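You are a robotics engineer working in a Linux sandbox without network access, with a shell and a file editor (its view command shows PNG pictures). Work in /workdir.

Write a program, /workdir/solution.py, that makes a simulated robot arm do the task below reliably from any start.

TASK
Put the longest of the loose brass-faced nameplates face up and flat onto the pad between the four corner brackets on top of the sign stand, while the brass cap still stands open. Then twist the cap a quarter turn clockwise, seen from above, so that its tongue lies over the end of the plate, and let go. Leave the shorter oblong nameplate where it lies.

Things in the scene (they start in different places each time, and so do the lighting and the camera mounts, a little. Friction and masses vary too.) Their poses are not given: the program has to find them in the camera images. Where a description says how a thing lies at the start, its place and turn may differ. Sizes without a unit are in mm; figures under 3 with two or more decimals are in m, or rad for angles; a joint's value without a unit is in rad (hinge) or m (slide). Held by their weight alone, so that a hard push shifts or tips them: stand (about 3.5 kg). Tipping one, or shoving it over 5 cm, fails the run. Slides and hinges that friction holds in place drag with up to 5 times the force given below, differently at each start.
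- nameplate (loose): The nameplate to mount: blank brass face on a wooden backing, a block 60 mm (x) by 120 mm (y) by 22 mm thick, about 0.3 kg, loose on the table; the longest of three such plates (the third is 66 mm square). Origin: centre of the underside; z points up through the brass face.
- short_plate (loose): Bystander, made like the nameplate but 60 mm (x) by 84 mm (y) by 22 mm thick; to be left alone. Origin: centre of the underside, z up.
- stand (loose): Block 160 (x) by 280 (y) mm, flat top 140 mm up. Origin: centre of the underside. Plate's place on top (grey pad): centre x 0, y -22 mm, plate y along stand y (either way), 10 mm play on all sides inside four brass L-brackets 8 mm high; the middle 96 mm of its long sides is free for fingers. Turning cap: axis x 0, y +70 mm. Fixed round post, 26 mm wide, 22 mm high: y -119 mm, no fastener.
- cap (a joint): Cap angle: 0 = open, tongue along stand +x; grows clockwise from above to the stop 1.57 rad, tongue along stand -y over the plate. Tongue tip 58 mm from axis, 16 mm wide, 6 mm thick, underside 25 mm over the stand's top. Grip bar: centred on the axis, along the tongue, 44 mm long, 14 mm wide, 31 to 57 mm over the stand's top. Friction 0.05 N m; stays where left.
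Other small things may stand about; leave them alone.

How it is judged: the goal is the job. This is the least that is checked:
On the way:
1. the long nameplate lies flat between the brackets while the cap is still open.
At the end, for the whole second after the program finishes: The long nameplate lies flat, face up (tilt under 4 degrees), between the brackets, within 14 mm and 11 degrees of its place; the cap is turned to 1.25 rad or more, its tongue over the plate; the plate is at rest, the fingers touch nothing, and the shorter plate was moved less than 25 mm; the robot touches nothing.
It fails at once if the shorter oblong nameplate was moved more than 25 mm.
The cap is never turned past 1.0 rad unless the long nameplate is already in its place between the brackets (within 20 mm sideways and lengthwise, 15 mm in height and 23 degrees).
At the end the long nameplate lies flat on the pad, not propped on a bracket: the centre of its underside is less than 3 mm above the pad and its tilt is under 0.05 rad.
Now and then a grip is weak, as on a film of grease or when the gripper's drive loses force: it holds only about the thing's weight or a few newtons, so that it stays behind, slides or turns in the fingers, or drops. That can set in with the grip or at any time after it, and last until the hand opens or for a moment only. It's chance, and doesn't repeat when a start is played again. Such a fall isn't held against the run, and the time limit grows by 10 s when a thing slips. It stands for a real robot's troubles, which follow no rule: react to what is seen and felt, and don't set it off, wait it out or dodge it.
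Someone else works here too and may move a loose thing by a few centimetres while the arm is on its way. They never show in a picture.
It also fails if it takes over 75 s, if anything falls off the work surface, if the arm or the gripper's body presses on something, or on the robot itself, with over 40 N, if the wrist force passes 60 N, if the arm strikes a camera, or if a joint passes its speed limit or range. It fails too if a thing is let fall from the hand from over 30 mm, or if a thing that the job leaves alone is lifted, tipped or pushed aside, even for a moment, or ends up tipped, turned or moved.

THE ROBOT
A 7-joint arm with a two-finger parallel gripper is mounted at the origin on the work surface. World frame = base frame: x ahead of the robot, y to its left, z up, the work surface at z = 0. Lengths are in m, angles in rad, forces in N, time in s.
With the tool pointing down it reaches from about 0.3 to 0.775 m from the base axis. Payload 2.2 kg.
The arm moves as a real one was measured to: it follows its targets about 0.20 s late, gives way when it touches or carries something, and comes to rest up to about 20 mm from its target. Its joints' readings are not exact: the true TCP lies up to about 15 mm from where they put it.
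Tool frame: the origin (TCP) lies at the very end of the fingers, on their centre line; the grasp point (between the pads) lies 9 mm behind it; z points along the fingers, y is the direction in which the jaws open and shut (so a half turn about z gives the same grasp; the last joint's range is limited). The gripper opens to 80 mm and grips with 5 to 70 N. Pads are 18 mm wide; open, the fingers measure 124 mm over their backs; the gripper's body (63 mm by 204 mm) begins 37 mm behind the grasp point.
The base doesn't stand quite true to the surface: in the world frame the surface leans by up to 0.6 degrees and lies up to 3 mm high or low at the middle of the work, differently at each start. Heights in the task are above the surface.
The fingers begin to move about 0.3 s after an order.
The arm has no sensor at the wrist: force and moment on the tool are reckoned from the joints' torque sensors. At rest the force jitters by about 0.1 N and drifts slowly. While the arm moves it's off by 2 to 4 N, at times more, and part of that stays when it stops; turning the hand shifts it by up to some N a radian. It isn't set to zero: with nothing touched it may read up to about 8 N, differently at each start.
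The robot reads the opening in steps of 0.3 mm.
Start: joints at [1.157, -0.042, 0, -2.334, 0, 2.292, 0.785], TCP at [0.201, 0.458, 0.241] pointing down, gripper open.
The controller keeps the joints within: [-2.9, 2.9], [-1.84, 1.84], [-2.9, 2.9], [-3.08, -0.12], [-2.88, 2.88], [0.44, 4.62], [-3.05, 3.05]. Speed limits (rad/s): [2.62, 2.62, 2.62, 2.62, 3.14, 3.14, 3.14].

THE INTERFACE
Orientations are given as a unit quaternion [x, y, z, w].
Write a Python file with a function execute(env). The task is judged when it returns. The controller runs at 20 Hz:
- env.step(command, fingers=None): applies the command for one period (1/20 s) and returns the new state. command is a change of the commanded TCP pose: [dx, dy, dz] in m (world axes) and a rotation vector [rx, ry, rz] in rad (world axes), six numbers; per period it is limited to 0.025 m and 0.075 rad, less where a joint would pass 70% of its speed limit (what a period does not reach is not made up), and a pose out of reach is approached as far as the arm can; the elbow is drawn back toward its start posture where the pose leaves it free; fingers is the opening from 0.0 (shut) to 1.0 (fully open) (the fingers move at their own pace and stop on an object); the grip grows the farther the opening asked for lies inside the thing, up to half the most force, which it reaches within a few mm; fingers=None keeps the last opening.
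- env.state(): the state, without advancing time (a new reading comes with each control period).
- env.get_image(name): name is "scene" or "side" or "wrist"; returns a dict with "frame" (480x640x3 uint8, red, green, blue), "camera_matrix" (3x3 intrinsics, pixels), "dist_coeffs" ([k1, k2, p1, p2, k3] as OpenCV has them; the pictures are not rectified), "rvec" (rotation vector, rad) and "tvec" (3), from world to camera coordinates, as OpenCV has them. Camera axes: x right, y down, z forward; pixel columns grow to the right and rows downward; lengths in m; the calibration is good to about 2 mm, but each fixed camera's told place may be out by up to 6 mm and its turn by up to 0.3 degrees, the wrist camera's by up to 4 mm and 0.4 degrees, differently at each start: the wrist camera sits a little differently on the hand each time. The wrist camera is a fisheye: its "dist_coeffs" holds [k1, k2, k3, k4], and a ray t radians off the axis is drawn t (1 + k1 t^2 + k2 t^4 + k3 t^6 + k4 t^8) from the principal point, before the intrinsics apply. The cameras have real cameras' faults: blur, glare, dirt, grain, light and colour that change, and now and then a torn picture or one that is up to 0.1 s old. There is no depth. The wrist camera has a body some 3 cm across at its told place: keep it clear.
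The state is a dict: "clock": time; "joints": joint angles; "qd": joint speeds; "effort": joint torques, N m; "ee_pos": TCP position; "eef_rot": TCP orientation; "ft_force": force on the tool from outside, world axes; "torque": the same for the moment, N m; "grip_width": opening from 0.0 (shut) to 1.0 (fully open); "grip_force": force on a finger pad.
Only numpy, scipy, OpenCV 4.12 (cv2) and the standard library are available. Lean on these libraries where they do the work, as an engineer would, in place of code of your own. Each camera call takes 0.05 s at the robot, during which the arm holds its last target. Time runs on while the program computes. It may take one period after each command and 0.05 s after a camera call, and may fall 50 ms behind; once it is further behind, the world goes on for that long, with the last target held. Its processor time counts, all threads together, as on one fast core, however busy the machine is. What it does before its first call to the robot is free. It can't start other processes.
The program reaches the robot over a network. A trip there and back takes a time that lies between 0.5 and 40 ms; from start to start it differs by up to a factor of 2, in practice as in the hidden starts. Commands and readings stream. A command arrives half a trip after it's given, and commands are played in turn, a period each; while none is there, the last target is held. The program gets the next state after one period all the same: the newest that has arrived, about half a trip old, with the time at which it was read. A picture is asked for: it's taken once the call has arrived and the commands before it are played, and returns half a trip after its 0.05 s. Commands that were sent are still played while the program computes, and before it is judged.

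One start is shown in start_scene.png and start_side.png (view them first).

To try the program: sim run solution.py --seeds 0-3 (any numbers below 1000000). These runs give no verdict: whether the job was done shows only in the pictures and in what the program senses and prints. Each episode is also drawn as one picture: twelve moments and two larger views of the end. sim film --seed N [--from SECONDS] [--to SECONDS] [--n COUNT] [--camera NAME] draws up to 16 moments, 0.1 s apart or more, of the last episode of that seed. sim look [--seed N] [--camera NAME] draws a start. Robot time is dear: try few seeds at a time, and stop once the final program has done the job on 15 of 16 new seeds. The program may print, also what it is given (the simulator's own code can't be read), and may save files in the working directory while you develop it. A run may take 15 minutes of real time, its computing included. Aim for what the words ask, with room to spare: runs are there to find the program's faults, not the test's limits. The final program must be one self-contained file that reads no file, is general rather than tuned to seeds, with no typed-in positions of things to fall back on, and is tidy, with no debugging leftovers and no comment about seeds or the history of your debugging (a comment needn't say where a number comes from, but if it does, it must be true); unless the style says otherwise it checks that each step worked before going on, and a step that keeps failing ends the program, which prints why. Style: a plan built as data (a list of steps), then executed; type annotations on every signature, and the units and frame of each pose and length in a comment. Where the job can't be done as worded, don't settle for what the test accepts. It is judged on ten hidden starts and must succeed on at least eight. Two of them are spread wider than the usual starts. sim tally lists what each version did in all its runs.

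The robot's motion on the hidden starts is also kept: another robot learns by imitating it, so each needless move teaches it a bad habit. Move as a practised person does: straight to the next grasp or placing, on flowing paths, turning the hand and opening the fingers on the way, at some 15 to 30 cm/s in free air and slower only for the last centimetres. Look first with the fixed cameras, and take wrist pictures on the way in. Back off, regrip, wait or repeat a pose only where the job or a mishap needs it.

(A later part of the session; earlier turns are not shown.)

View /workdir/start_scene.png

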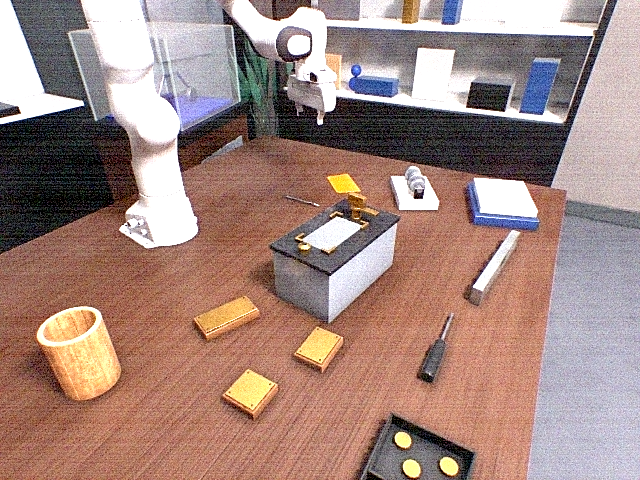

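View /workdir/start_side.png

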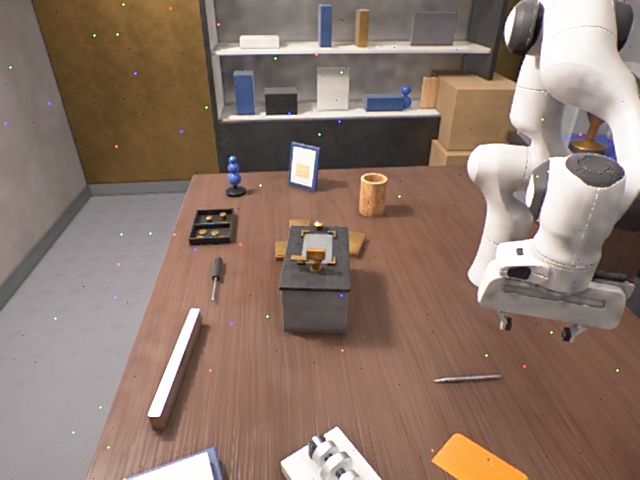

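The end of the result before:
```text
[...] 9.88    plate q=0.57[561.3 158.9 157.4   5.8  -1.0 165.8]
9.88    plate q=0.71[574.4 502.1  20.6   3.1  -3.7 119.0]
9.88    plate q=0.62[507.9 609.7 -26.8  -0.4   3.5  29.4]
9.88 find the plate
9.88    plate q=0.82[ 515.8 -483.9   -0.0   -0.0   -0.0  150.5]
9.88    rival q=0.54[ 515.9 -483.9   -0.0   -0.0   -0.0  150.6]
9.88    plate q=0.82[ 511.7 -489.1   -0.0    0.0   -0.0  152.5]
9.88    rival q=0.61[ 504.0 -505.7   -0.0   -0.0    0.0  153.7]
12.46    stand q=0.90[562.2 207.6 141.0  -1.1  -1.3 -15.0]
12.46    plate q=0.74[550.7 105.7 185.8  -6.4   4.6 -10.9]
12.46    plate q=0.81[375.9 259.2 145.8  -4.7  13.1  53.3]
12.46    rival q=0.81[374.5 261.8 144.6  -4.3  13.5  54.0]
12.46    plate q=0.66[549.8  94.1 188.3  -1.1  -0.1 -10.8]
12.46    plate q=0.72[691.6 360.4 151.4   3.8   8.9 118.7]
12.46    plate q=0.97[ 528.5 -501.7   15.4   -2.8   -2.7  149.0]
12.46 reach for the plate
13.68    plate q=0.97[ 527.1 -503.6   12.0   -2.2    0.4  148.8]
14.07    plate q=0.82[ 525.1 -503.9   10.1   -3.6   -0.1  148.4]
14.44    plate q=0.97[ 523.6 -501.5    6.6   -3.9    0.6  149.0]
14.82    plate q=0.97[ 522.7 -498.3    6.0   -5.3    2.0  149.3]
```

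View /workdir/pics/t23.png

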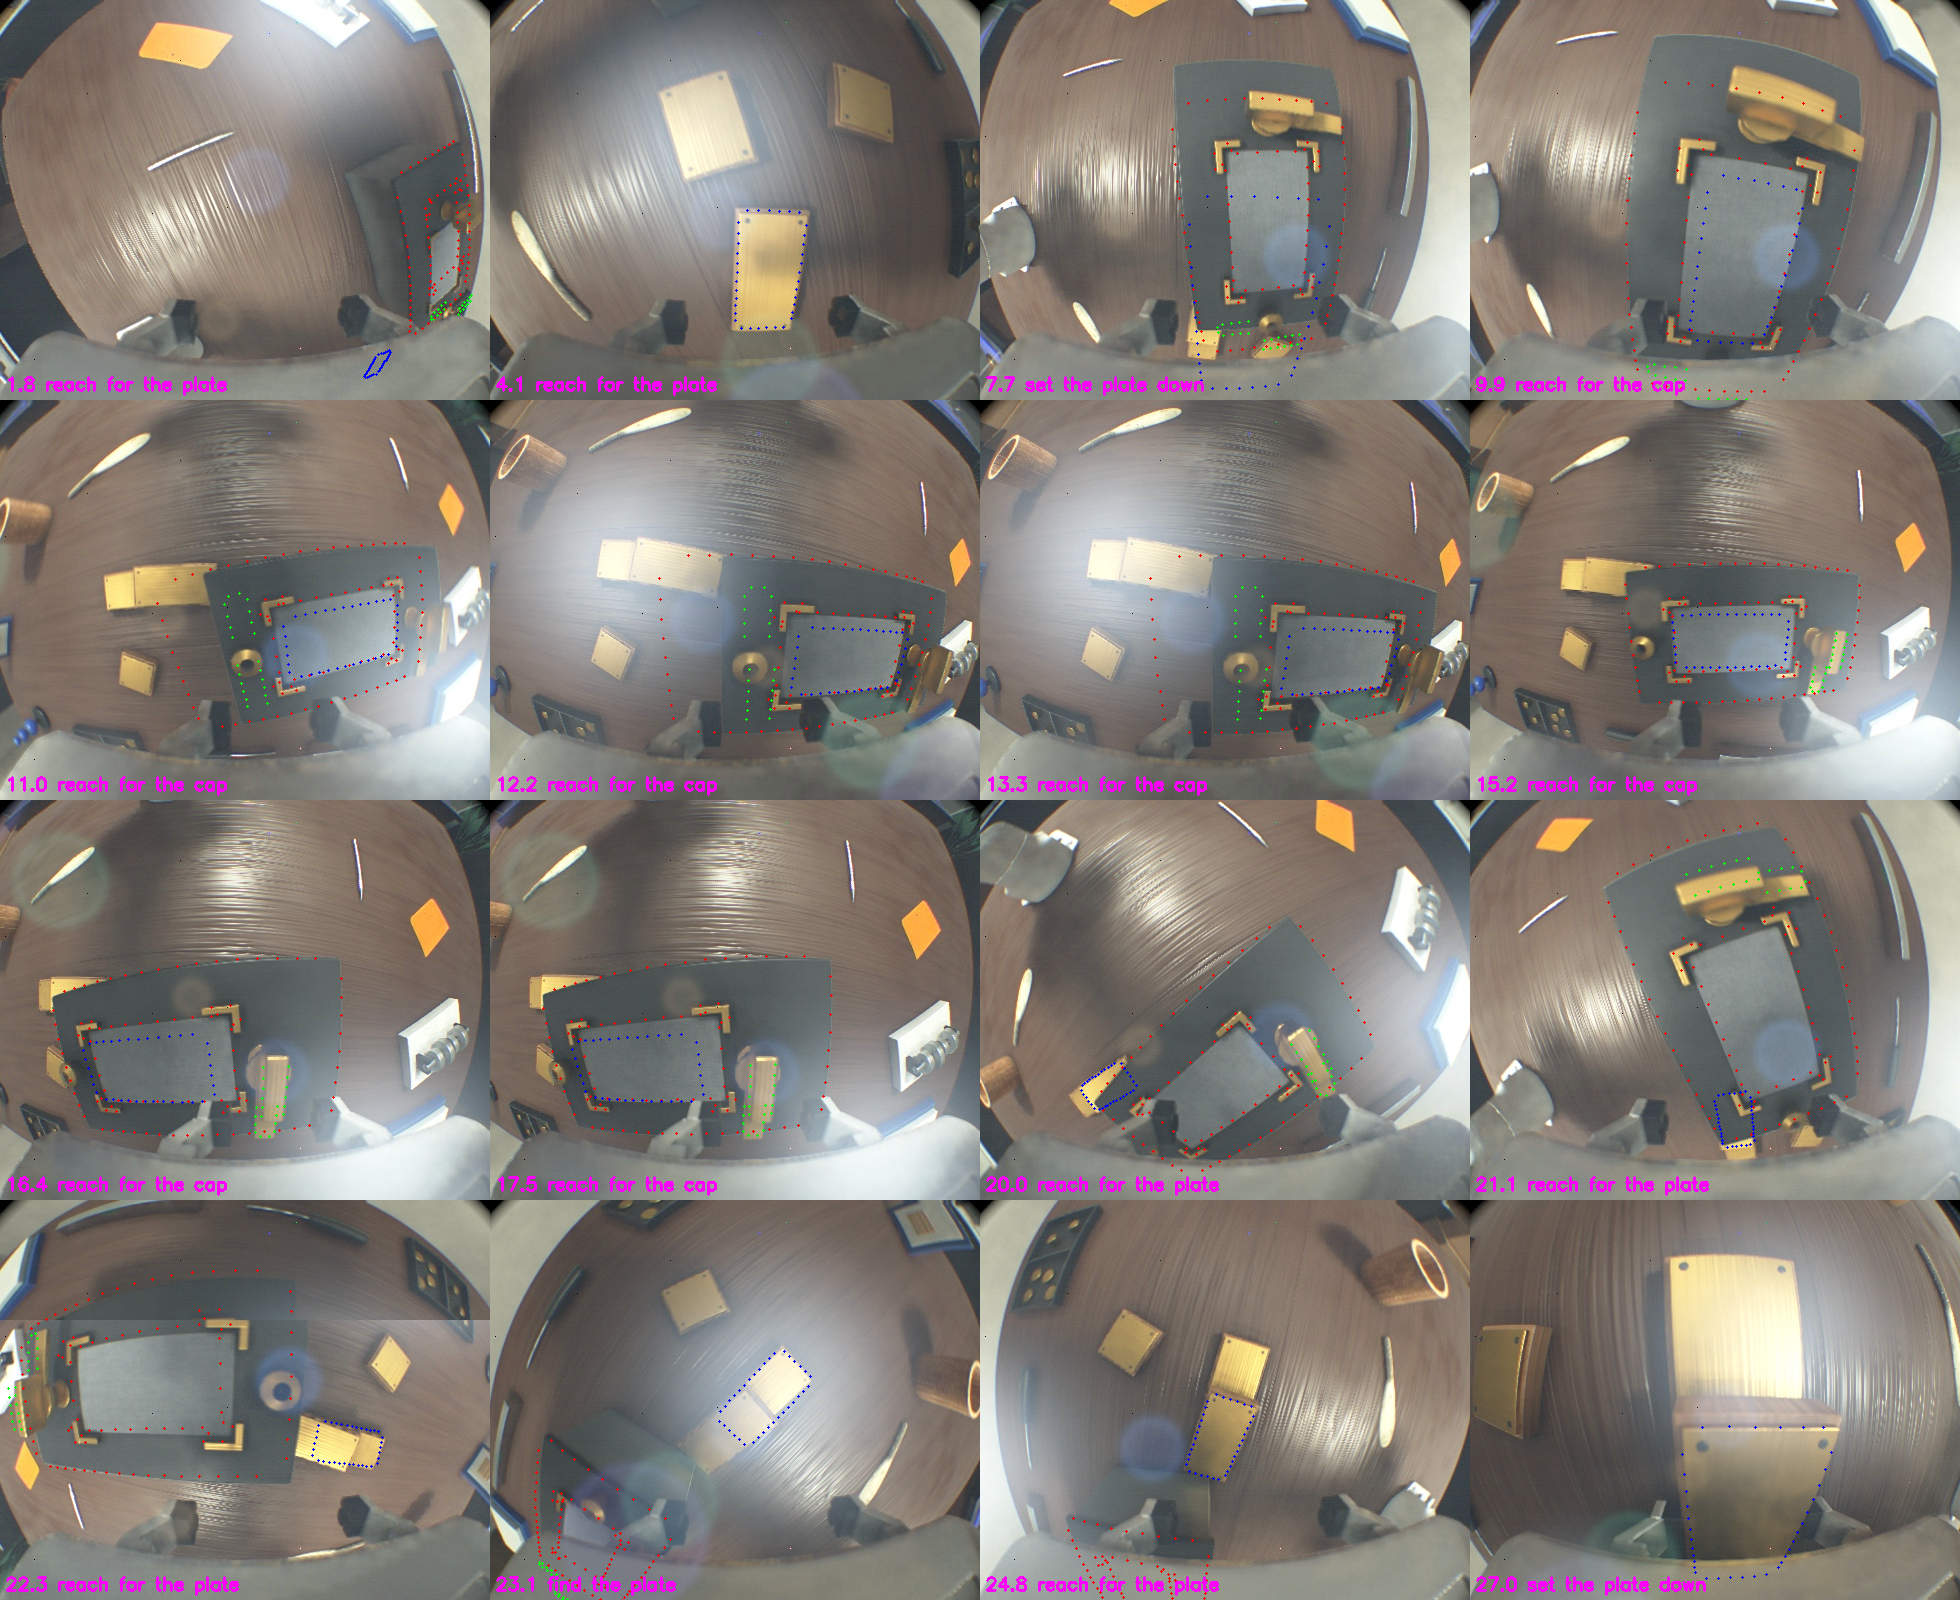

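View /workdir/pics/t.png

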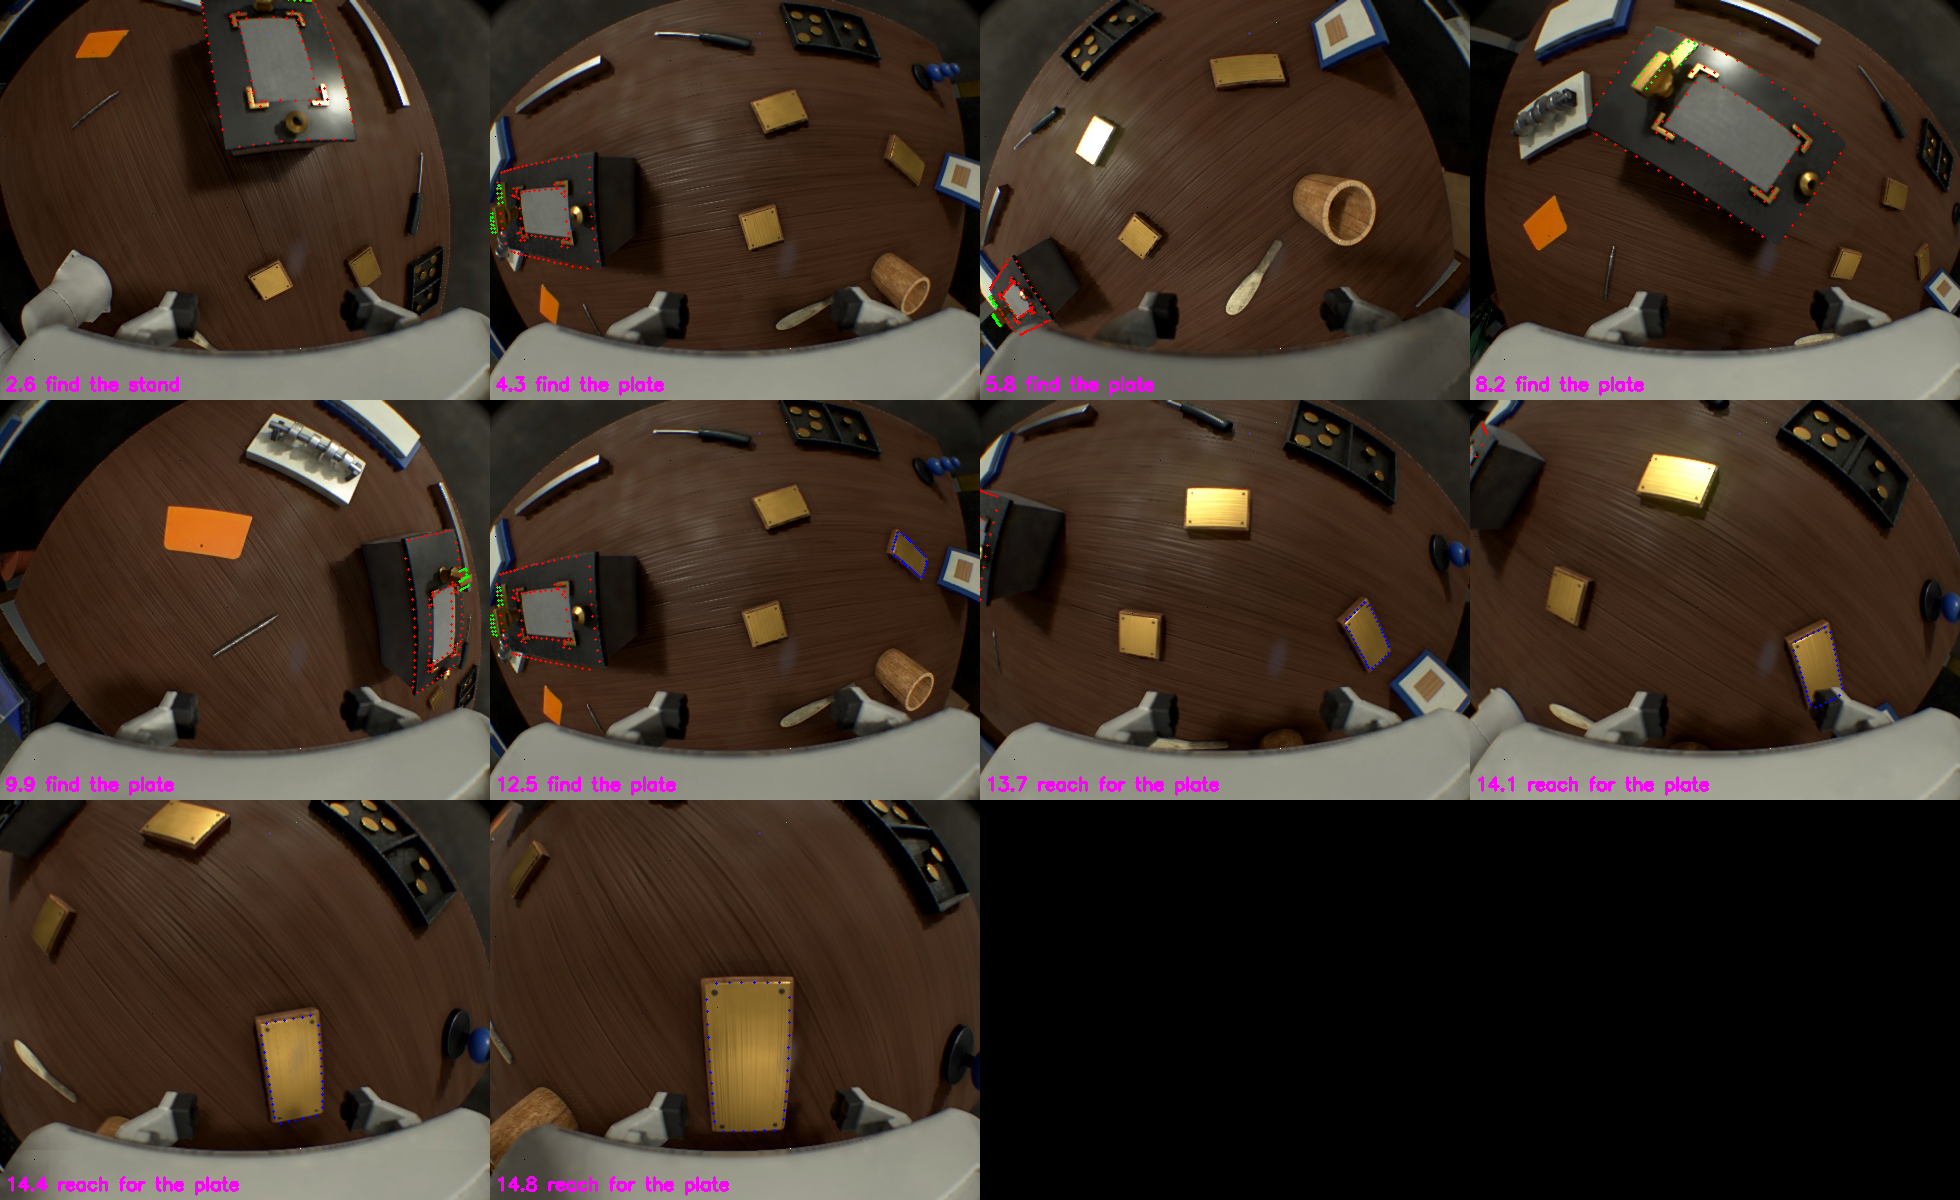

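```bash
cd /workdir && python3 dev/show.py 4499408 18.8 22.4 1 | cut -c1-170;  python3 dev/show.py 4063891 13.5 16 2 | cut -c1-170; python3 dev/show.py 4063891 18.5 23 3 | cut -c1-170
```

```text
18.84 set the plat [545.5  84.8 213.2   0.8   0.6  72.5] v=0.25 e[-9.1  0.6 -0.4  0.1] b[  0.1   5.2 -11.7] F[-3.0  2.2 -3.5] Mz=-0.66 w=59.4 g=35
18.89 set the plat [546.2  97.9 215.4   0.8   0.5  72.9] v=0.27 e[-10.9  -2.8   2.2   0.0] b[ -2.2   4.2 -10.9] F[-2.2  3.4 -4.1] Mz=-0.53 w=59.4 g=35
18.94 set the plat [546.6 108.8 217.0   0.8   0.4  73.2] v=0.22 e[-11.1  -1.3   3.5   0.0] b[ -4.0   4.0 -10.1] F[-2.5  5.2 -3.3] Mz=-0.67 w=59.4 g=35
18.99 set the plat [547.1 117.2 217.9   0.7   0.4  73.4] v=0.17 e[-11.2   0.4   4.3   0.1] b[-5.6  4.5 -9.2] F[-2.9  1.2 -3.2] Mz=-0.49 w=59.4 g=35
19.04 set the plat [548.0 125.7 218.1   0.6   0.3  73.7] v=0.17 e[-11.2  -2.0   5.0   0.1] b[-6.9  4.4 -8.4] F[-2.2  0.3 -4.3] Mz=-0.50 w=59.4 g=35
19.09 set the plat [549.6 136.0 217.6   0.6   0.3  73.9] v=0.21 e[-10.6  -3.5   5.5   0.1] b[-7.9  4.1 -7.7] F[-2.6  1.9 -4.4] Mz=-0.67 w=59.4 g=35
19.09    plate q=0.82[553.0 146.8 208.9   0.5   0.3 164.8]
19.09    stand q=0.82[561.6 215.3 142.2  -0.2  -0.9 -14.4]
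19.22 set the plat [553.1 163.2 211.6   0.5   0.4  74.6] v=0.23 e[-9.4 -4.1  5.9  0.0] b[-8.7  3.6 -7.0] F[-2.0  4.0 -2.9] Mz=-0.67 w=59.4 g=35
19.27 set the plat [553.6 172.0 207.0   0.4   0.6  74.8] v=0.20 e[-7.1 -6.5  5.1 -0.1] b[-9.8  2.0 -6.2] F[-1.9  3.7 -4.3] Mz=-0.52 w=59.4 g=35
19.32 set the plat [553.8 178.5 202.3   0.4   1.0  75.0] v=0.16 e[-6.8 -3.6  4.1 -0.1] b[-10.8   1.6  -5.7] F[-2.3  3.4 -3.6] Mz=-0.48 w=59.4 g=35
19.37 set the plat [554.2 182.6 197.5   0.3   1.3  75.2] v=0.13 e[-6.8 -1.1  2.6 -0.1] b[-11.9   2.0  -5.7] F[-1.8  3.2 -2.9] Mz=-0.48 w=59.4 g=35
19.42 set the plat [555.1 185.3 192.1   0.3   1.4  75.3] v=0.12 e[-6.7  0.2  1.1 -0.1] b[-12.7   2.6  -6.0] F[-2.4  4.3 -2.4] Mz=-0.71 w=59.4 g=35
19.47 set the plat [556.1 186.7 186.0   0.3   1.6  75.3] v=0.13 e[-6.1  1.4  1.2 -0.1] b[-13.3   3.2  -6.0] F[-2.3  3.3 -4.3] Mz=-0.63 w=59.4 g=35
19.47    plate q=0.82[558.0 188.2 182.3  -4.7   2.9 166.2]
19.47    stand q=0.85[560.0 213.4 142.5   0.1  -1.8 -14.5]
19.60 set the plat [559.7 186.0 172.1   0.3   2.0  75.2] v=0.11 e[-5.2  2.0 -0.4 -0.1] b[-13.7   3.6  -6.3] F[-3.1  0.9 -5.6] Mz=-0.48 w=59.4 g=35
19.65 set the plat [561.0 185.0 168.8   0.3   2.1  75.1] v=0.07 e[-2.2 -0.3 -1.5 -0.3] b[-13.8   3.2  -6.6] F[-2.6  2.5 -4.6] Mz=-0.67 w=59.4 g=35
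19.70 set the plat [562.2 184.1 166.8   0.3   2.1  75.0] v=0.05 e[-0.9 -1.4 -3.0 -0.5] b[-13.7   2.6  -7.3] F[-1.6  2.4 -4.2] Mz=-0.57 w=59.4 g=35
19.75 set the plat [563.2 183.4 165.6   0.3   2.1  74.9] v=0.04 e[ 0.3 -2.2 -4.0 -0.6] b[-13.4   2.1  -8.1] F[-1.8  2.6 -3.3] Mz=-0.61 w=59.4 g=35
19.80 set the plat [564.0 182.9 164.4   0.3   2.1  74.8] v=0.03 e[ 1.4 -2.9 -4.4 -0.7] b[-13.0   1.6  -8.8] F[-1.5  2.5 -3.0] Mz=-0.60 w=59.4 g=35
19.85 set the plat [564.4 182.7 163.0   0.3   2.0  74.8] v=0.03 e[ 2.4 -3.2 -3.7 -0.8] b[-12.4   1.1  -9.1] F[-1.4  1.8 -3.4] Mz=-0.47 w=59.4 g=35
19.90 set the plat [564.6 183.0 161.2   0.2   2.0  74.8] v=0.04 e[ 3.1 -3.1 -2.6 -0.8] b[-11.9   0.7  -9.1] F[-2.3  1.8 -3.6] Mz=-0.54 w=59.4 g=35
19.95 set the plat [565.0 183.6 159.6   0.2   1.9  74.9] v=0.04 e[ 3.6 -2.6 -1.1 -0.7] b[-11.3   0.5  -8.8] F[-3.0  1.2 -0.7] Mz=-0.54 w=59.4 g=35
20.00 set the plat [565.7 184.4 158.8   0.3   1.7  74.9] v=0.03 e[ 4.2 -1.8  1.2 -0.7] b[-10.7   0.5  -8.1] F[-3.1  1.6  1.9] Mz=-0.63 w=59.4 g=35
20.05 set the plat [566.3 185.2 158.7   0.3   1.4  75.0] v=0.02 e[ 5.1 -0.9  4.2 -0.6] b[-10.7   0.5  -8.1] F[-3.7  0.8  1.9] Mz=-0.62 w=59.4 g=35
20.10 set the plat [566.8 185.8 158.6   0.3   1.3  75.0] v=0.02 e[ 5.9 -0.1  7.4 -0.5] b[-10.7   0.5  -8.1] F[-4.0  1.1  2.2] Mz=-0.69 w=59.4 g=35
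20.15 set the plat [567.3 186.3 158.4   0.3   1.1  75.1] v=0.01 e[ 6.4  0.5 10.2 -0.5] b[-10.7   0.5  -8.1] F[-4.0  1.1  3.7] Mz=-0.68 w=59.4 g=35
20.20 set the plat [567.7 186.7 158.4   0.3   1.0  75.1] v=0.01 e[ 6.9  1.1 12.6 -0.4] b[-10.7   0.5  -8.1] F[-4.0  1.0  4.7] Mz=-0.61 w=59.4 g=35
20.25 set the plat [568.0 186.9 158.3   0.2   0.9  75.1] v=0.01 e[ 7.4  1.5 14.6 -0.4] b[-10.7   0.5  -8.1] F[-4.4  0.9  4.7] Mz=-0.66 w=59.4 g=35
20.30 set the plat [568.2 187.1 158.3   0.2   0.8  75.2] v=0.01 e[ 7.7  1.8 16.3 -0.3] b[-8.4  1.0 -3.3] F[-4.8  0.7  4.5] Mz=-0.66 w=59.4 g=35
20.35 set the plat [568.3 187.2 158.4   0.1   0.8  75.2] v=0.00 e[ 8.0  1.9 17.5 -0.3] b[-6.7  1.4  0.5] F[-4.2  0.6  1.5] Mz=-0.59 w=59.4 g=35
20.40 set the plat [568.4 187.2 158.5   0.1   0.7  75.2] v=0.00 e[ 8.1  2.0 18.2 -0.3] b[-5.5  1.7  3.4] F[-4.2  0.1  1.7] Mz=-0.57 w=59.4 g=35
20.45 set the plat [568.4 187.2 158.4   0.1   0.7  75.2] v=0.00 e[ 8.2  2.1 15.6 -0.3] b[-4.5  2.0  4.7] F[-3.7  0.7  1.7] Mz=-0.60 w=59.4 g=35
20.50 set the plat [568.4 187.2 158.4   0.0   0.7  75.2] v=0.00 e[ 8.2  2.0 12.2 -0.3] b[-3.7  2.2  4.9] F[-3.7  0.5  2.0] Mz=-0.59 w=59.4 g=35
20.55 set the plat [568.3 187.2 158.3  -0.0   0.7  75.2] v=0.00 e[ 8.2  2.0  8.3 -0.3] b[-2.9  2.4  4.4] F[-3.4  0.6  2.1] Mz=-0.63 w=59.4 g=35
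20.60 set the plat [568.4 187.2 158.5  -0.1   0.7  75.3] v=0.00 e[ 8.1  2.0  3.8 -0.2] b[-1.9  2.7  3.5] F[-2.9  0.7  1.3] Mz=-0.56 w=59.4 g=35
20.65 set the plat [568.5 187.3 159.0  -0.1   0.6  75.3] v=0.01 e[ 8.2  2.0  0.5 -0.2] b[-0.8  3.0  2.8] F[-3.1  1.7 -0.4] Mz=-0.67 w=59.4 g=35
20.70 set the plat [568.6 187.3 159.7  -0.2   0.5  75.3] v=0.01 e[ 8.3  2.1 -1.7 -0.2] b[0.4 3.3 2.2] F[-2.4  2.2 -2.2] Mz=-0.68 w=59.4 g=35
20.75 set the plat [568.4 187.4 160.5  -0.2   0.5  75.3] v=0.02 e[ 8.4  2.2 -4.3 -0.2] b[1.5 3.6 1.5] F[-2.8  1.6 -3.9] Mz=-0.62 w=59.4 g=35
20.80 set the plat [567.6 187.3 161.1  -0.3   0.5  75.4] v=0.02 e[ 8.2  2.2 -7.2 -0.2] b[2.5 3.9 0.1] F[-2.1  1.7 -4.4] Mz=-0.52 w=59.4 g=35
20.85 set the plat [566.6 187.0 161.9  -0.4   0.5  75.4] v=0.03 e[  7.4   2.1 -10.4  -0.1] b[ 3.3  4.2 -1.8] F[-2.2  2.3 -4.3] Mz=-0.60 w=59.4 g=35
20.85 set the plate down
20.90 set the plat [565.4 186.7 163.0  -0.5   0.5  75.4] v=0.03 e[  6.3   1.8 -13.1  -0.1] b[ 3.8  4.4 -4.2] F[-2.9  1.9 -4.2] Mz=-0.63 w=59.4 g=35
20.95 set the plat [564.3 186.4 164.6  -0.5   0.6  75.4] v=0.04 e[  5.2   1.6 -15.0  -0.1] b[ 4.2  4.5 -6.6] F[-1.8  2.2 -4.0] Mz=-0.51 w=59.4 g=35
21.00 set the plat [563.4 186.1 166.7  -0.6   0.6  75.4] v=0.05 e[  4.1   1.3 -15.6  -0.1] b[ 4.4  4.6 -8.8] F[-2.4  3.4 -4.6] Mz=-0.77 w=59.4 g=35
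21.05 set the plat [562.6 185.8 169.1  -0.6   0.6  75.4] v=0.05 e[  3.2   1.0 -15.2  -0.1] b[  4.6   4.7 -10.5] F[-1.6  2.8 -4.7] Mz=-0.58 w=59.4 g=35
21.10 set the plat [561.9 185.6 172.0  -0.6   0.6  75.4] v=0.06 e[  2.4   0.7 -13.7  -0.0] b[  4.8   4.7 -11.7] F[-1.7  2.5 -4.9] Mz=-0.55 w=59.4 g=35
21.15 set the plat [561.2 185.4 175.3  -0.6   0.6  75.4] v=0.07 e[  1.7   0.4 -11.6  -0.0] b[  4.9   4.7 -12.5] F[-2.7  2.0 -4.8] Mz=-0.62 w=59.4 g=35
21.20 set the plat [560.6 185.3 178.8  -0.6   0.6  75.4] v=0.07 e[ 1.3  0.1 -9.2 -0.0] b[  5.0   4.7 -13.0] F[-1.6  2.5 -5.2] Mz=-0.57 w=59.4 g=35
21.25 set the plat [559.8 185.3 182.5  -0.7   0.6  75.4] v=0.08 e[ 1.1 -0.1 -6.8 -0.0] b[  5.1   4.6 -13.3] F[-0.7  3.0 -4.2] Mz=-0.52 w=59.4 g=35
21.30 set the plat [558.8 185.5 186.0  -0.7   0.5  75.4] v=0.07 e[ 1.0 -0.3 -4.6 -0.1] b[  5.2   4.5 -13.4] F[-2.2  2.3 -4.7] Mz=-0.63 w=59.4 g=35
21.30    plate q=0.82[559.9 187.3 184.2  -5.2   1.7 166.1]
21.30    stand q=0.79[559.9 213.7 142.6   0.7  -1.6 -14.5]
21.43 set the plat [554.7 186.8 192.5  -0.7   0.4  75.5] v=0.06 e[ 1.0 -0.4 -2.8 -0.1] b[  5.4   4.5 -13.3] F[-3.1  2.1 -3.5] Mz=-0.69 w=59.4 g=35
21.48 set the plat [552.4 187.3 192.9  -0.7   0.5  75.6] v=0.05 e[ 1.1 -0.2  0.6  0.0] b[  5.6   4.4 -13.0] F[-3.0  3.1 -4.5] Mz=-0.79 w=59.4 g=35
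21.53 set the plat [550.3 187.7 192.5  -0.7   0.6  75.7] v=0.04 e[ 0.5 -0.1  1.4  0.1] b[  5.6   4.5 -12.6] F[-2.9  2.8 -4.2] Mz=-0.67 w=59.4 g=35
21.58 set the plat [548.2 187.8 191.3  -0.8   0.8  75.8] v=0.05 e[-0.4  0.0  1.9  0.2] b[  5.3   4.5 -12.2] F[-2.0  2.6 -2.1] Mz=-0.61 w=59.4 g=35
21.63 set the plat [545.8 187.5 188.5  -0.9   1.0  75.8] v=0.07 e[-1.5 -0.1  2.0  0.3] b[  4.8   4.5 -12.0] F[-2.3  3.2 -2.4] Mz=-0.70 w=59.4 g=35
21.68 set the plat [543.3 186.9 184.5  -1.0   1.2  75.9] v=0.10 e[-3.2 -0.5  3.2  0.3] b[  4.0   4.3 -11.4] F[-2.2  2.4 -3.1] Mz=-0.57 w=59.4 g=35
21.68    plate q=0.82[543.6 188.1 177.4  -5.6   2.4 166.6]
21.68    stand q=0.85[559.6 213.5 143.4   0.0  -2.3 -15.0]
21.82 set the plat [538.8 185.4 170.5  -1.0   1.4  75.9] v=0.11 e[-5.3 -1.2  3.8  0.4] b[  2.9   4.0 -10.8] F[-3.2  1.4 -4.9] Mz=-0.58 w=59.4 g=35
21.87 set the plat [538.0 184.9 164.9  -1.0   1.5  75.8] v=0.11 e[-8.8 -2.8  7.1  0.4] b[ 0.9  3.3 -9.1] F[-2.9  1.7 -4.7] Mz=-0.57 w=59.4 g=35
21.92 set the plat [537.6 184.6 160.3  -1.0   1.6  75.8] v=0.09 e[-9.6 -3.3  6.5  0.3] b[-0.9  2.6 -8.0] F[-4.3  1.5 -0.1] Mz=-0.55 w=59.4 g=35
21.97 set the plat [538.1 184.5 158.0  -1.0   1.6  75.8] v=0.05 e[-10.0  -3.6   5.7   0.3] b[-2.3  2.1 -7.4] F[-6.6  1.8 13.0] Mz=-0.71 w=59.4 g=35
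21.97 release the plate
22.02 release the  [539.2 184.7 158.3  -0.9   1.4  75.7] v=0.02 e[-9.4 -3.8  6.1  0.3] b[-2.3  2.1 -7.4] F[-2.1  2.3  1.5] Mz=-0.52 w=59.4 g=35
22.07 release the  [540.0 184.9 157.6  -0.8   1.2  75.7] v=0.02 e[-8.3 -3.6  9.3  0.3] b[-2.3  2.1 -7.4] F[-1.0  1.8 -2.7] Mz=-0.50 w=59.4 g=35
22.12 release the  [540.3 184.9 155.2  -0.8   1.2  75.7] v=0.05 e[-7.3 -3.5 10.6  0.4] b[-2.3  2.1 -7.4] F[-1.5  2.4 -3.3] Mz=-0.60 w=59.4 g=35
22.17 release the  [540.2 184.6 152.8  -0.9   1.3  75.7] v=0.05 e[-6.8 -3.6 10.4  0.5] b[-2.3  2.1 -7.4] F[-2.2  1.6 -5.1] Mz=-0.60 w=59.4 g=35
22.22 release the  [540.2 184.4 151.1  -0.9   1.3  75.7] v=0.03 e[-6.8 -3.9  8.3  0.5] b[-2.3  2.1 -7.4] F[-4.1  2.1 -2.7] Mz=-0.68 w=59.4 g=35
22.27 release the  [540.7 184.6 151.2  -0.9   1.3  75.7] v=0.01 e[-6.8 -4.1  6.1  0.6] b[-2.3  2.1 -7.4] F[-4.1  1.5 -2.6] Mz=-0.66 w=59.4 g=35
22.32 release the  [541.3 184.9 151.8  -0.9   1.2  75.7] v=0.02 e[-6.3 -3.9  4.8  0.6] b[-2.3  2.1 -7.4] F[-2.9  1.7 -4.5] Mz=-0.63 w=59.9 g=3
22.37 release the  [541.9 185.3 152.3  -0.9   1.1  75.7] v=0.02 e[-5.7 -3.6  3.6  0.6] b[-2.3  2.1 -7.4] F[-3.6  1.9 -1.9] Mz=-0.67 w=62.9 g=0
22.37 reach for the cap
13.53 grip the pla [511.1  10.2 155.8   0.3   1.4 -95.2] v=0.00 e[ 0.2 -0.2  0.2 -0.3] b[-4.7  5.0 -1.2] F[ 0.9 -2.1 -0.2] Mz=0.14 w=72.3 g=0
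13.62 grip the pla [511.2  10.2 155.9   0.3   1.4 -95.2] v=0.00 e[ 0.3 -0.2  0.6 -0.3] b[-4.7  5.0 -1.2] F[ 1.4 -2.3 -0.1] Mz=0.16 w=62.9 g=0
13.68 set the plate down
13.72 set the plat [511.2  10.3 155.9   0.3   1.4 -95.2] v=0.00 e[ 0.4 -0.3  0.7 -0.3] b[-4.7  5.0 -1.2] F[ 0.2 -2.3  0.4] Mz=0.13 w=60.6 g=34
13.82 set the plat [511.2  10.2 155.9   0.3   1.4 -95.2] v=0.00 e[ 0.4 -0.2  0.7 -0.3] b[-4.5  4.9 -0.9] F[ 0.1 -2.2  0.5] Mz=0.13 w=60.6 g=34
13.93 set the plat [511.2  10.2 155.9   0.3   1.4 -95.2] v=0.00 e[ 0.4 -0.2  0.6 -0.3] b[-4.4  4.8 -0.7] F[-0.0 -2.3  0.5] Mz=0.13 w=60.6 g=34
14.03 set the plat [511.2  10.3 156.0   0.3   1.4 -95.2] v=0.00 e[ 0.4 -0.2 -0.5 -0.3] b[-4.4  4.7 -1.1] F[-0.1 -2.2 -1.4] Mz=0.13 w=60.6 g=34
14.12 set the plat [511.6  10.3 156.9   0.3   1.2 -95.2] v=0.02 e[ 0.6 -0.3 -4.0 -0.3] b[-4.2  4.7 -2.6] F[ 0.4 -1.5 -3.9] Mz=0.09 w=60.6 g=34
14.12    plate q=0.81[510.5  12.8 145.2   1.2   0.9  -4.2]
14.12    stand q=0.85[497.2  33.7 143.0  -1.4  -1.9  -4.8]
14.31 set the plat [510.6  10.3 170.7   0.4   1.1 -95.2] v=0.11 e[  3.7  -0.4 -12.8  -0.4] b[-2.9  4.5 -7.1] F[-0.1 -1.3 -2.4] Mz=0.09 w=60.6 g=34
14.41 set the plat [509.8  10.4 182.0   0.4   0.8 -95.2] v=0.11 e[  6.3  -0.4 -12.4  -0.4] b[ -0.7   4.4 -10.9] F[ 1.0 -2.6 -2.4] Mz=0.16 w=60.6 g=34
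14.51 set the plat [506.9  10.4 191.1   0.4   0.7 -95.2] v=0.09 e[ 8.3 -0.3 -8.3 -0.4] b[  1.8   4.3 -11.9] F[ 0.5 -2.5 -2.0] Mz=0.15 w=60.6 g=34
14.51    plate q=0.81[504.2  12.5 180.1   0.5   0.4  -4.2]
14.51    stand q=0.85[498.2  33.2 143.0  -1.3  -1.7  -4.9]
14.69 set the plat [496.7  10.2 192.8   0.4   1.0 -95.2] v=0.07 e[ 6.4  0.0  1.8 -0.4] b[  3.8   4.4 -10.5] F[ 0.7 -2.6 -2.0] Mz=0.15 w=60.6 g=34
14.79 set the plat [492.2  10.1 189.6   0.4   1.5 -95.2] v=0.05 e[ 1.7 -0.0  4.0 -0.4] b[ 3.7  4.4 -9.1] F[ 1.1 -2.1 -2.5] Mz=0.12 w=60.6 g=34
14.89 set the plat [489.0  10.0 186.5   0.4   1.8 -95.2] v=0.04 e[-1.9 -0.1  3.1 -0.4] b[ 2.4  4.3 -8.7] F[ 1.7 -2.1 -2.0] Mz=0.12 w=60.6 g=34
14.89    plate q=0.81[486.7  12.0 172.4   0.0   1.4  -4.2]
14.89    stand q=0.84[498.7  33.2 142.9  -1.0  -1.1  -4.9]
15.08 set the plat [485.5   9.9 177.3   0.4   1.6 -95.2] v=0.06 e[-6.2 -0.3  4.7 -0.4] b[ 0.2  4.2 -7.4] F[ 1.2 -2.1 -2.6] Mz=0.13 w=60.6 g=34
15.18 set the plat [485.0   9.9 171.8   0.4   1.7 -95.2] v=0.05 e[-7.5 -0.4  5.9 -0.4] b[-2.2  4.1 -5.2] F[-0.1 -3.2 -0.8] Mz=0.19 w=60.6 g=34
15.28 set the plat [486.4   9.8 165.3   0.4   1.5 -95.2] v=0.07 e[-7.0 -0.4  6.1 -0.4] b[-3.9  4.0 -3.8] F[ 0.8 -1.6 -1.2] Mz=0.11 w=60.6 g=34
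15.38 set the plat [487.3   9.8 157.5   0.3   1.5 -95.2] v=0.08 e[-6.1 -0.4  4.2 -0.4] b[-5.1  3.9 -3.2] F[ 0.6 -2.6 -2.4] Mz=0.17 w=60.6 g=34
15.43 release the plate
15.48 release the  [488.7   9.8 155.2   0.3   1.5 -95.2] v=0.02 e[-5.6 -0.4  3.4 -0.4] b[-6.5  3.8 -2.6] F[ 0.5 -2.6  2.4] Mz=0.18 w=60.6 g=34
15.58 release the  [489.5   9.8 155.2   0.3   1.4 -95.2] v=0.01 e[-4.4 -0.4  5.9 -0.3] b[-6.5  3.8 -2.6] F[-0.8 -2.4  4.9] Mz=0.15 w=60.6 g=35
15.68 release the  [490.1   9.8 155.2   0.3   1.3 -95.1] v=0.01 e[-3.8 -0.3  7.4 -0.3] b[-6.5  3.8 -2.6] F[-0.8 -2.3  4.7] Mz=0.15 w=60.6 g=34
15.78 release the  [490.5   9.8 155.2   0.3   1.2 -95.1] v=0.00 e[-3.3 -0.3  8.6 -0.3] b[-6.5  3.8 -2.6] F[-0.5 -2.5  4.2] Mz=0.16 w=60.9 g=5
15.83 reach for the cap
15.88 reach for th [491.0   9.8 153.8   0.3   1.1 -95.1] v=0.02 e[-2.8 -0.3  8.8 -0.2] b[-6.5  3.8 -2.6] F[ 0.8 -1.9  0.4] Mz=0.13 w=68.1 g=0
15.98 reach for th [491.1   9.8 151.2   0.3   1.2 -95.1] v=0.03 e[-2.5 -0.3  6.4 -0.2] b[-7.8  3.6  0.9] F[ 0.7 -2.0 -1.6] Mz=0.11 w=77.3 g=0
18.61 reach for th [499.1 103.8 211.4   0.3   1.3 -15.3] v=0.01 e[-1.5  1.7  0.1  0.8] b[-9.4  2.1 -1.0] F[-0.1 -3.6  0.4] Mz=0.03 w=43.9 g=0
18.61    stand q=0.94[495.1  33.7 141.8  -0.4  -2.5  -5.9]
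18.61    cap 0.18010573341649264
18.61    plate q=0.97[489.4   7.7 141.8  -0.4  -2.4  -5.2]
18.84 reach for th [501.5 103.1 202.2   0.4   1.3 -15.5] v=0.05 e[1.6 0.7 1.9 0.4] b[-8.6  2.4 -0.2] F[-0.5 -3.4 -0.0] Mz=-0.00 w=43.9 g=0
18.99 reach for th [502.9 103.2 193.8   0.4   1.3 -15.5] v=0.06 e[3.2 0.2 2.2 0.3] b[-7.3  2.4  0.7] F[ 0.7 -2.2  0.6] Mz=0.09 w=43.9 g=0
19.14 reach for th [502.8 103.3 185.3   0.4   1.5 -15.5] v=0.05 e[ 4.2 -0.3  0.9  0.4] b[-5.5  2.3  0.7] F[ 0.4 -1.8  1.2] Mz=0.05 w=43.7 g=0
19.14 turn the cap
19.29 turn the cap [501.9 103.5 181.5   0.4   1.6 -15.5] v=0.02 e[ 3.7 -0.3 -0.8  0.5] b[-5.0  2.2  0.7] F[ 0.4 -3.2  1.1] Mz=0.05 w=31.7 g=0
19.44 turn the cap [501.5 103.9 181.0   0.4   1.6 -15.4] v=0.00 e[ 3.1 -0.1 -1.2  0.5] b[-5.0  2.2  0.7] F[ 0.2 -3.1  1.0] Mz=0.05 w=17.0 g=0
19.59 turn the cap [501.5 102.9 180.9   0.3   1.6 -15.4] v=0.00 e[ 3.0 -1.0 -1.2  0.5] b[-5.0  2.2  0.7] F[-0.4 -2.1  2.1] Mz=-0.10 w=13.7 g=35
19.74 turn the cap [501.5 102.9 180.9   0.3   1.6 -15.7] v=0.00 e[ 3.0 -1.0 -1.2  0.5] b[-5.0  2.2  0.7] F[-0.3 -2.1  2.3] Mz=0.10 w=13.7 g=35
19.89 turn the cap [501.5 102.9 180.9   0.3   1.6 -17.2] v=0.00 e[ 3.0 -1.0 -1.2  0.4] b[-5.0  2.2  0.7] F[-0.3 -2.1  2.2] Mz=0.33 w=13.7 g=35
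20.04 turn the cap [501.5 103.0 180.9   0.2   1.5 -21.9] v=0.00 e[ 3.0 -0.9 -1.2  0.0] b[-5.0  2.2  0.7] F[ 0.8 -3.5  2.3] Mz=0.44 w=13.7 g=35
20.19 turn the cap [501.6 103.1 181.0   0.2   1.5 -29.4] v=0.00 e[ 3.1 -0.8 -1.2 -0.1] b[-5.0  2.2  0.7] F[-0.3 -2.2  1.4] Mz=0.37 w=13.7 g=35
20.34 turn the cap [501.7 103.2 181.0   0.1   1.5 -38.3] v=0.00 e[ 3.2 -0.7 -1.2  0.3] b[-5.0  2.2  0.7] F[-1.5 -2.8  1.5] Mz=0.33 w=13.7 g=35
20.49 turn the cap [501.8 103.2 181.0   0.1   1.4 -47.6] v=0.00 e[ 3.3 -0.7 -1.2  0.5] b[-5.0  2.2  0.7] F[ 1.8 -1.7 -0.0] Mz=0.40 w=14.5 g=9
20.64 turn the cap [501.9 103.3 181.0   0.0   1.4 -57.2] v=0.00 e[ 3.4 -0.6 -1.1  0.4] b[-5.0  2.2  0.7] F[ 1.5 -3.0 -0.2] Mz=0.45 w=14.5 g=9
20.79 turn the cap [501.9 103.4 181.0  -0.0   1.4 -66.8] v=0.00 e[ 3.4 -0.5 -1.1  0.3] b[-5.0  2.2  0.7] F[ 0.4 -2.5 -0.4] Mz=0.42 w=14.7 g=8
20.94 turn the cap [501.9 103.7 181.1  -0.0   1.3 -76.3] v=0.00 e[ 3.4 -0.2 -1.1  0.2] b[-5.0  2.2  0.7] F[ 1.8 -2.3 -0.4] Mz=0.43 w=15.2 g=8
21.09 turn the cap [502.1 103.7 181.1  -0.1   1.3 -85.0] v=0.00 e[ 3.6 -0.1 -1.1  0.3] b[-5.0  2.2  0.7] F[ 1.8 -2.2  0.2] Mz=0.41 w=15.2 g=8
21.24 turn the cap [502.1 104.0 181.1  -0.1   1.2 -91.6] v=0.00 e[ 3.7  0.0 -1.1  0.7] b[-5.0  2.2  0.7] F[ 2.7 -2.2 -0.9] Mz=0.39 w=15.5 g=8
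21.39 turn the cap [502.2 104.0 181.1  -0.1   1.2 -95.1] v=0.00 e[ 3.7  0.2 -1.1  1.0] b[-5.0  2.2  0.7] F[ 2.1 -2.2 -1.1] Mz=0.41 w=16.0 g=8
21.39 let go and check
21.54 let go and c [502.2 104.1 181.1  -0.1   1.2 -96.5] v=0.00 e[ 3.8  0.2 -1.1  0.6] b[-5.0  2.2  0.7] F[ 2.0 -2.1 -2.5] Mz=0.38 w=16.0 g=7
21.69 let go and c [502.2 104.1 181.0  -0.1   1.2 -97.1] v=0.00 e[ 3.8  0.3 -1.1  0.0] b[-5.0  2.2  0.7] F[ 2.2 -2.2 -2.1] Mz=0.35 w=16.2 g=5
21.84 let go and c [502.3 103.8 181.0  -0.1   1.2 -97.6] v=0.00 e[ 3.8  0.1 -1.1 -0.4] b[-5.0  2.2  0.7] F[ 0.7 -3.0 -0.3] Mz=0.18 w=23.9 g=0
21.99 let go and c [502.3 103.5 181.0  -0.1   1.2 -97.7] v=0.00 e[ 3.9 -0.3 -1.1 -0.7] b[-2.5  2.1 -0.1] F[ 0.8 -3.3 -0.3] Mz=0.21 w=38.4 g=0
22.14 let go and c [502.4 103.6 181.4  -0.1   1.2 -97.7] v=0.01 e[ 3.9 -0.3 -2.3 -0.7] b[-1.2  1.9 -0.9] F[ 1.0 -3.4 -0.5] Mz=0.21 w=43.7 g=0
22.29 let go and c [502.9 103.7 187.9   0.0   0.8 -97.7] v=0.07 e[ 4.6 -0.1 -6.1 -0.7] b[ 0.6  1.9 -3.6] F[ 1.0 -1.7 -2.0] Mz=0.10 w=43.9 g=0
22.44 let go and c [501.7 103.6 207.7   0.1   0.7 -97.7] v=0.16 e[ 3.6 -0.2 -8.6 -0.7] b[ 1.9  1.8 -7.2] F[ 0.3 -2.9 -0.5] Mz=0.19 w=43.9 g=0
22.59 let go and c [500.4 103.6 234.8   0.2   0.4 -97.7] v=0.18 e[ 2.5 -0.2 -4.4 -0.7] b[ 2.7  1.7 -8.5] F[ 0.3 -3.2  1.6] Mz=0.21 w=43.9 g=0
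22.64    stand q=0.83[499.9  33.0 144.0  -0.8  -1.6  -5.2]
22.64    cap 1.447852329733259
22.64    plate q=0.97[494.3   8.4 144.2  -0.8  -1.6  -4.8]
```

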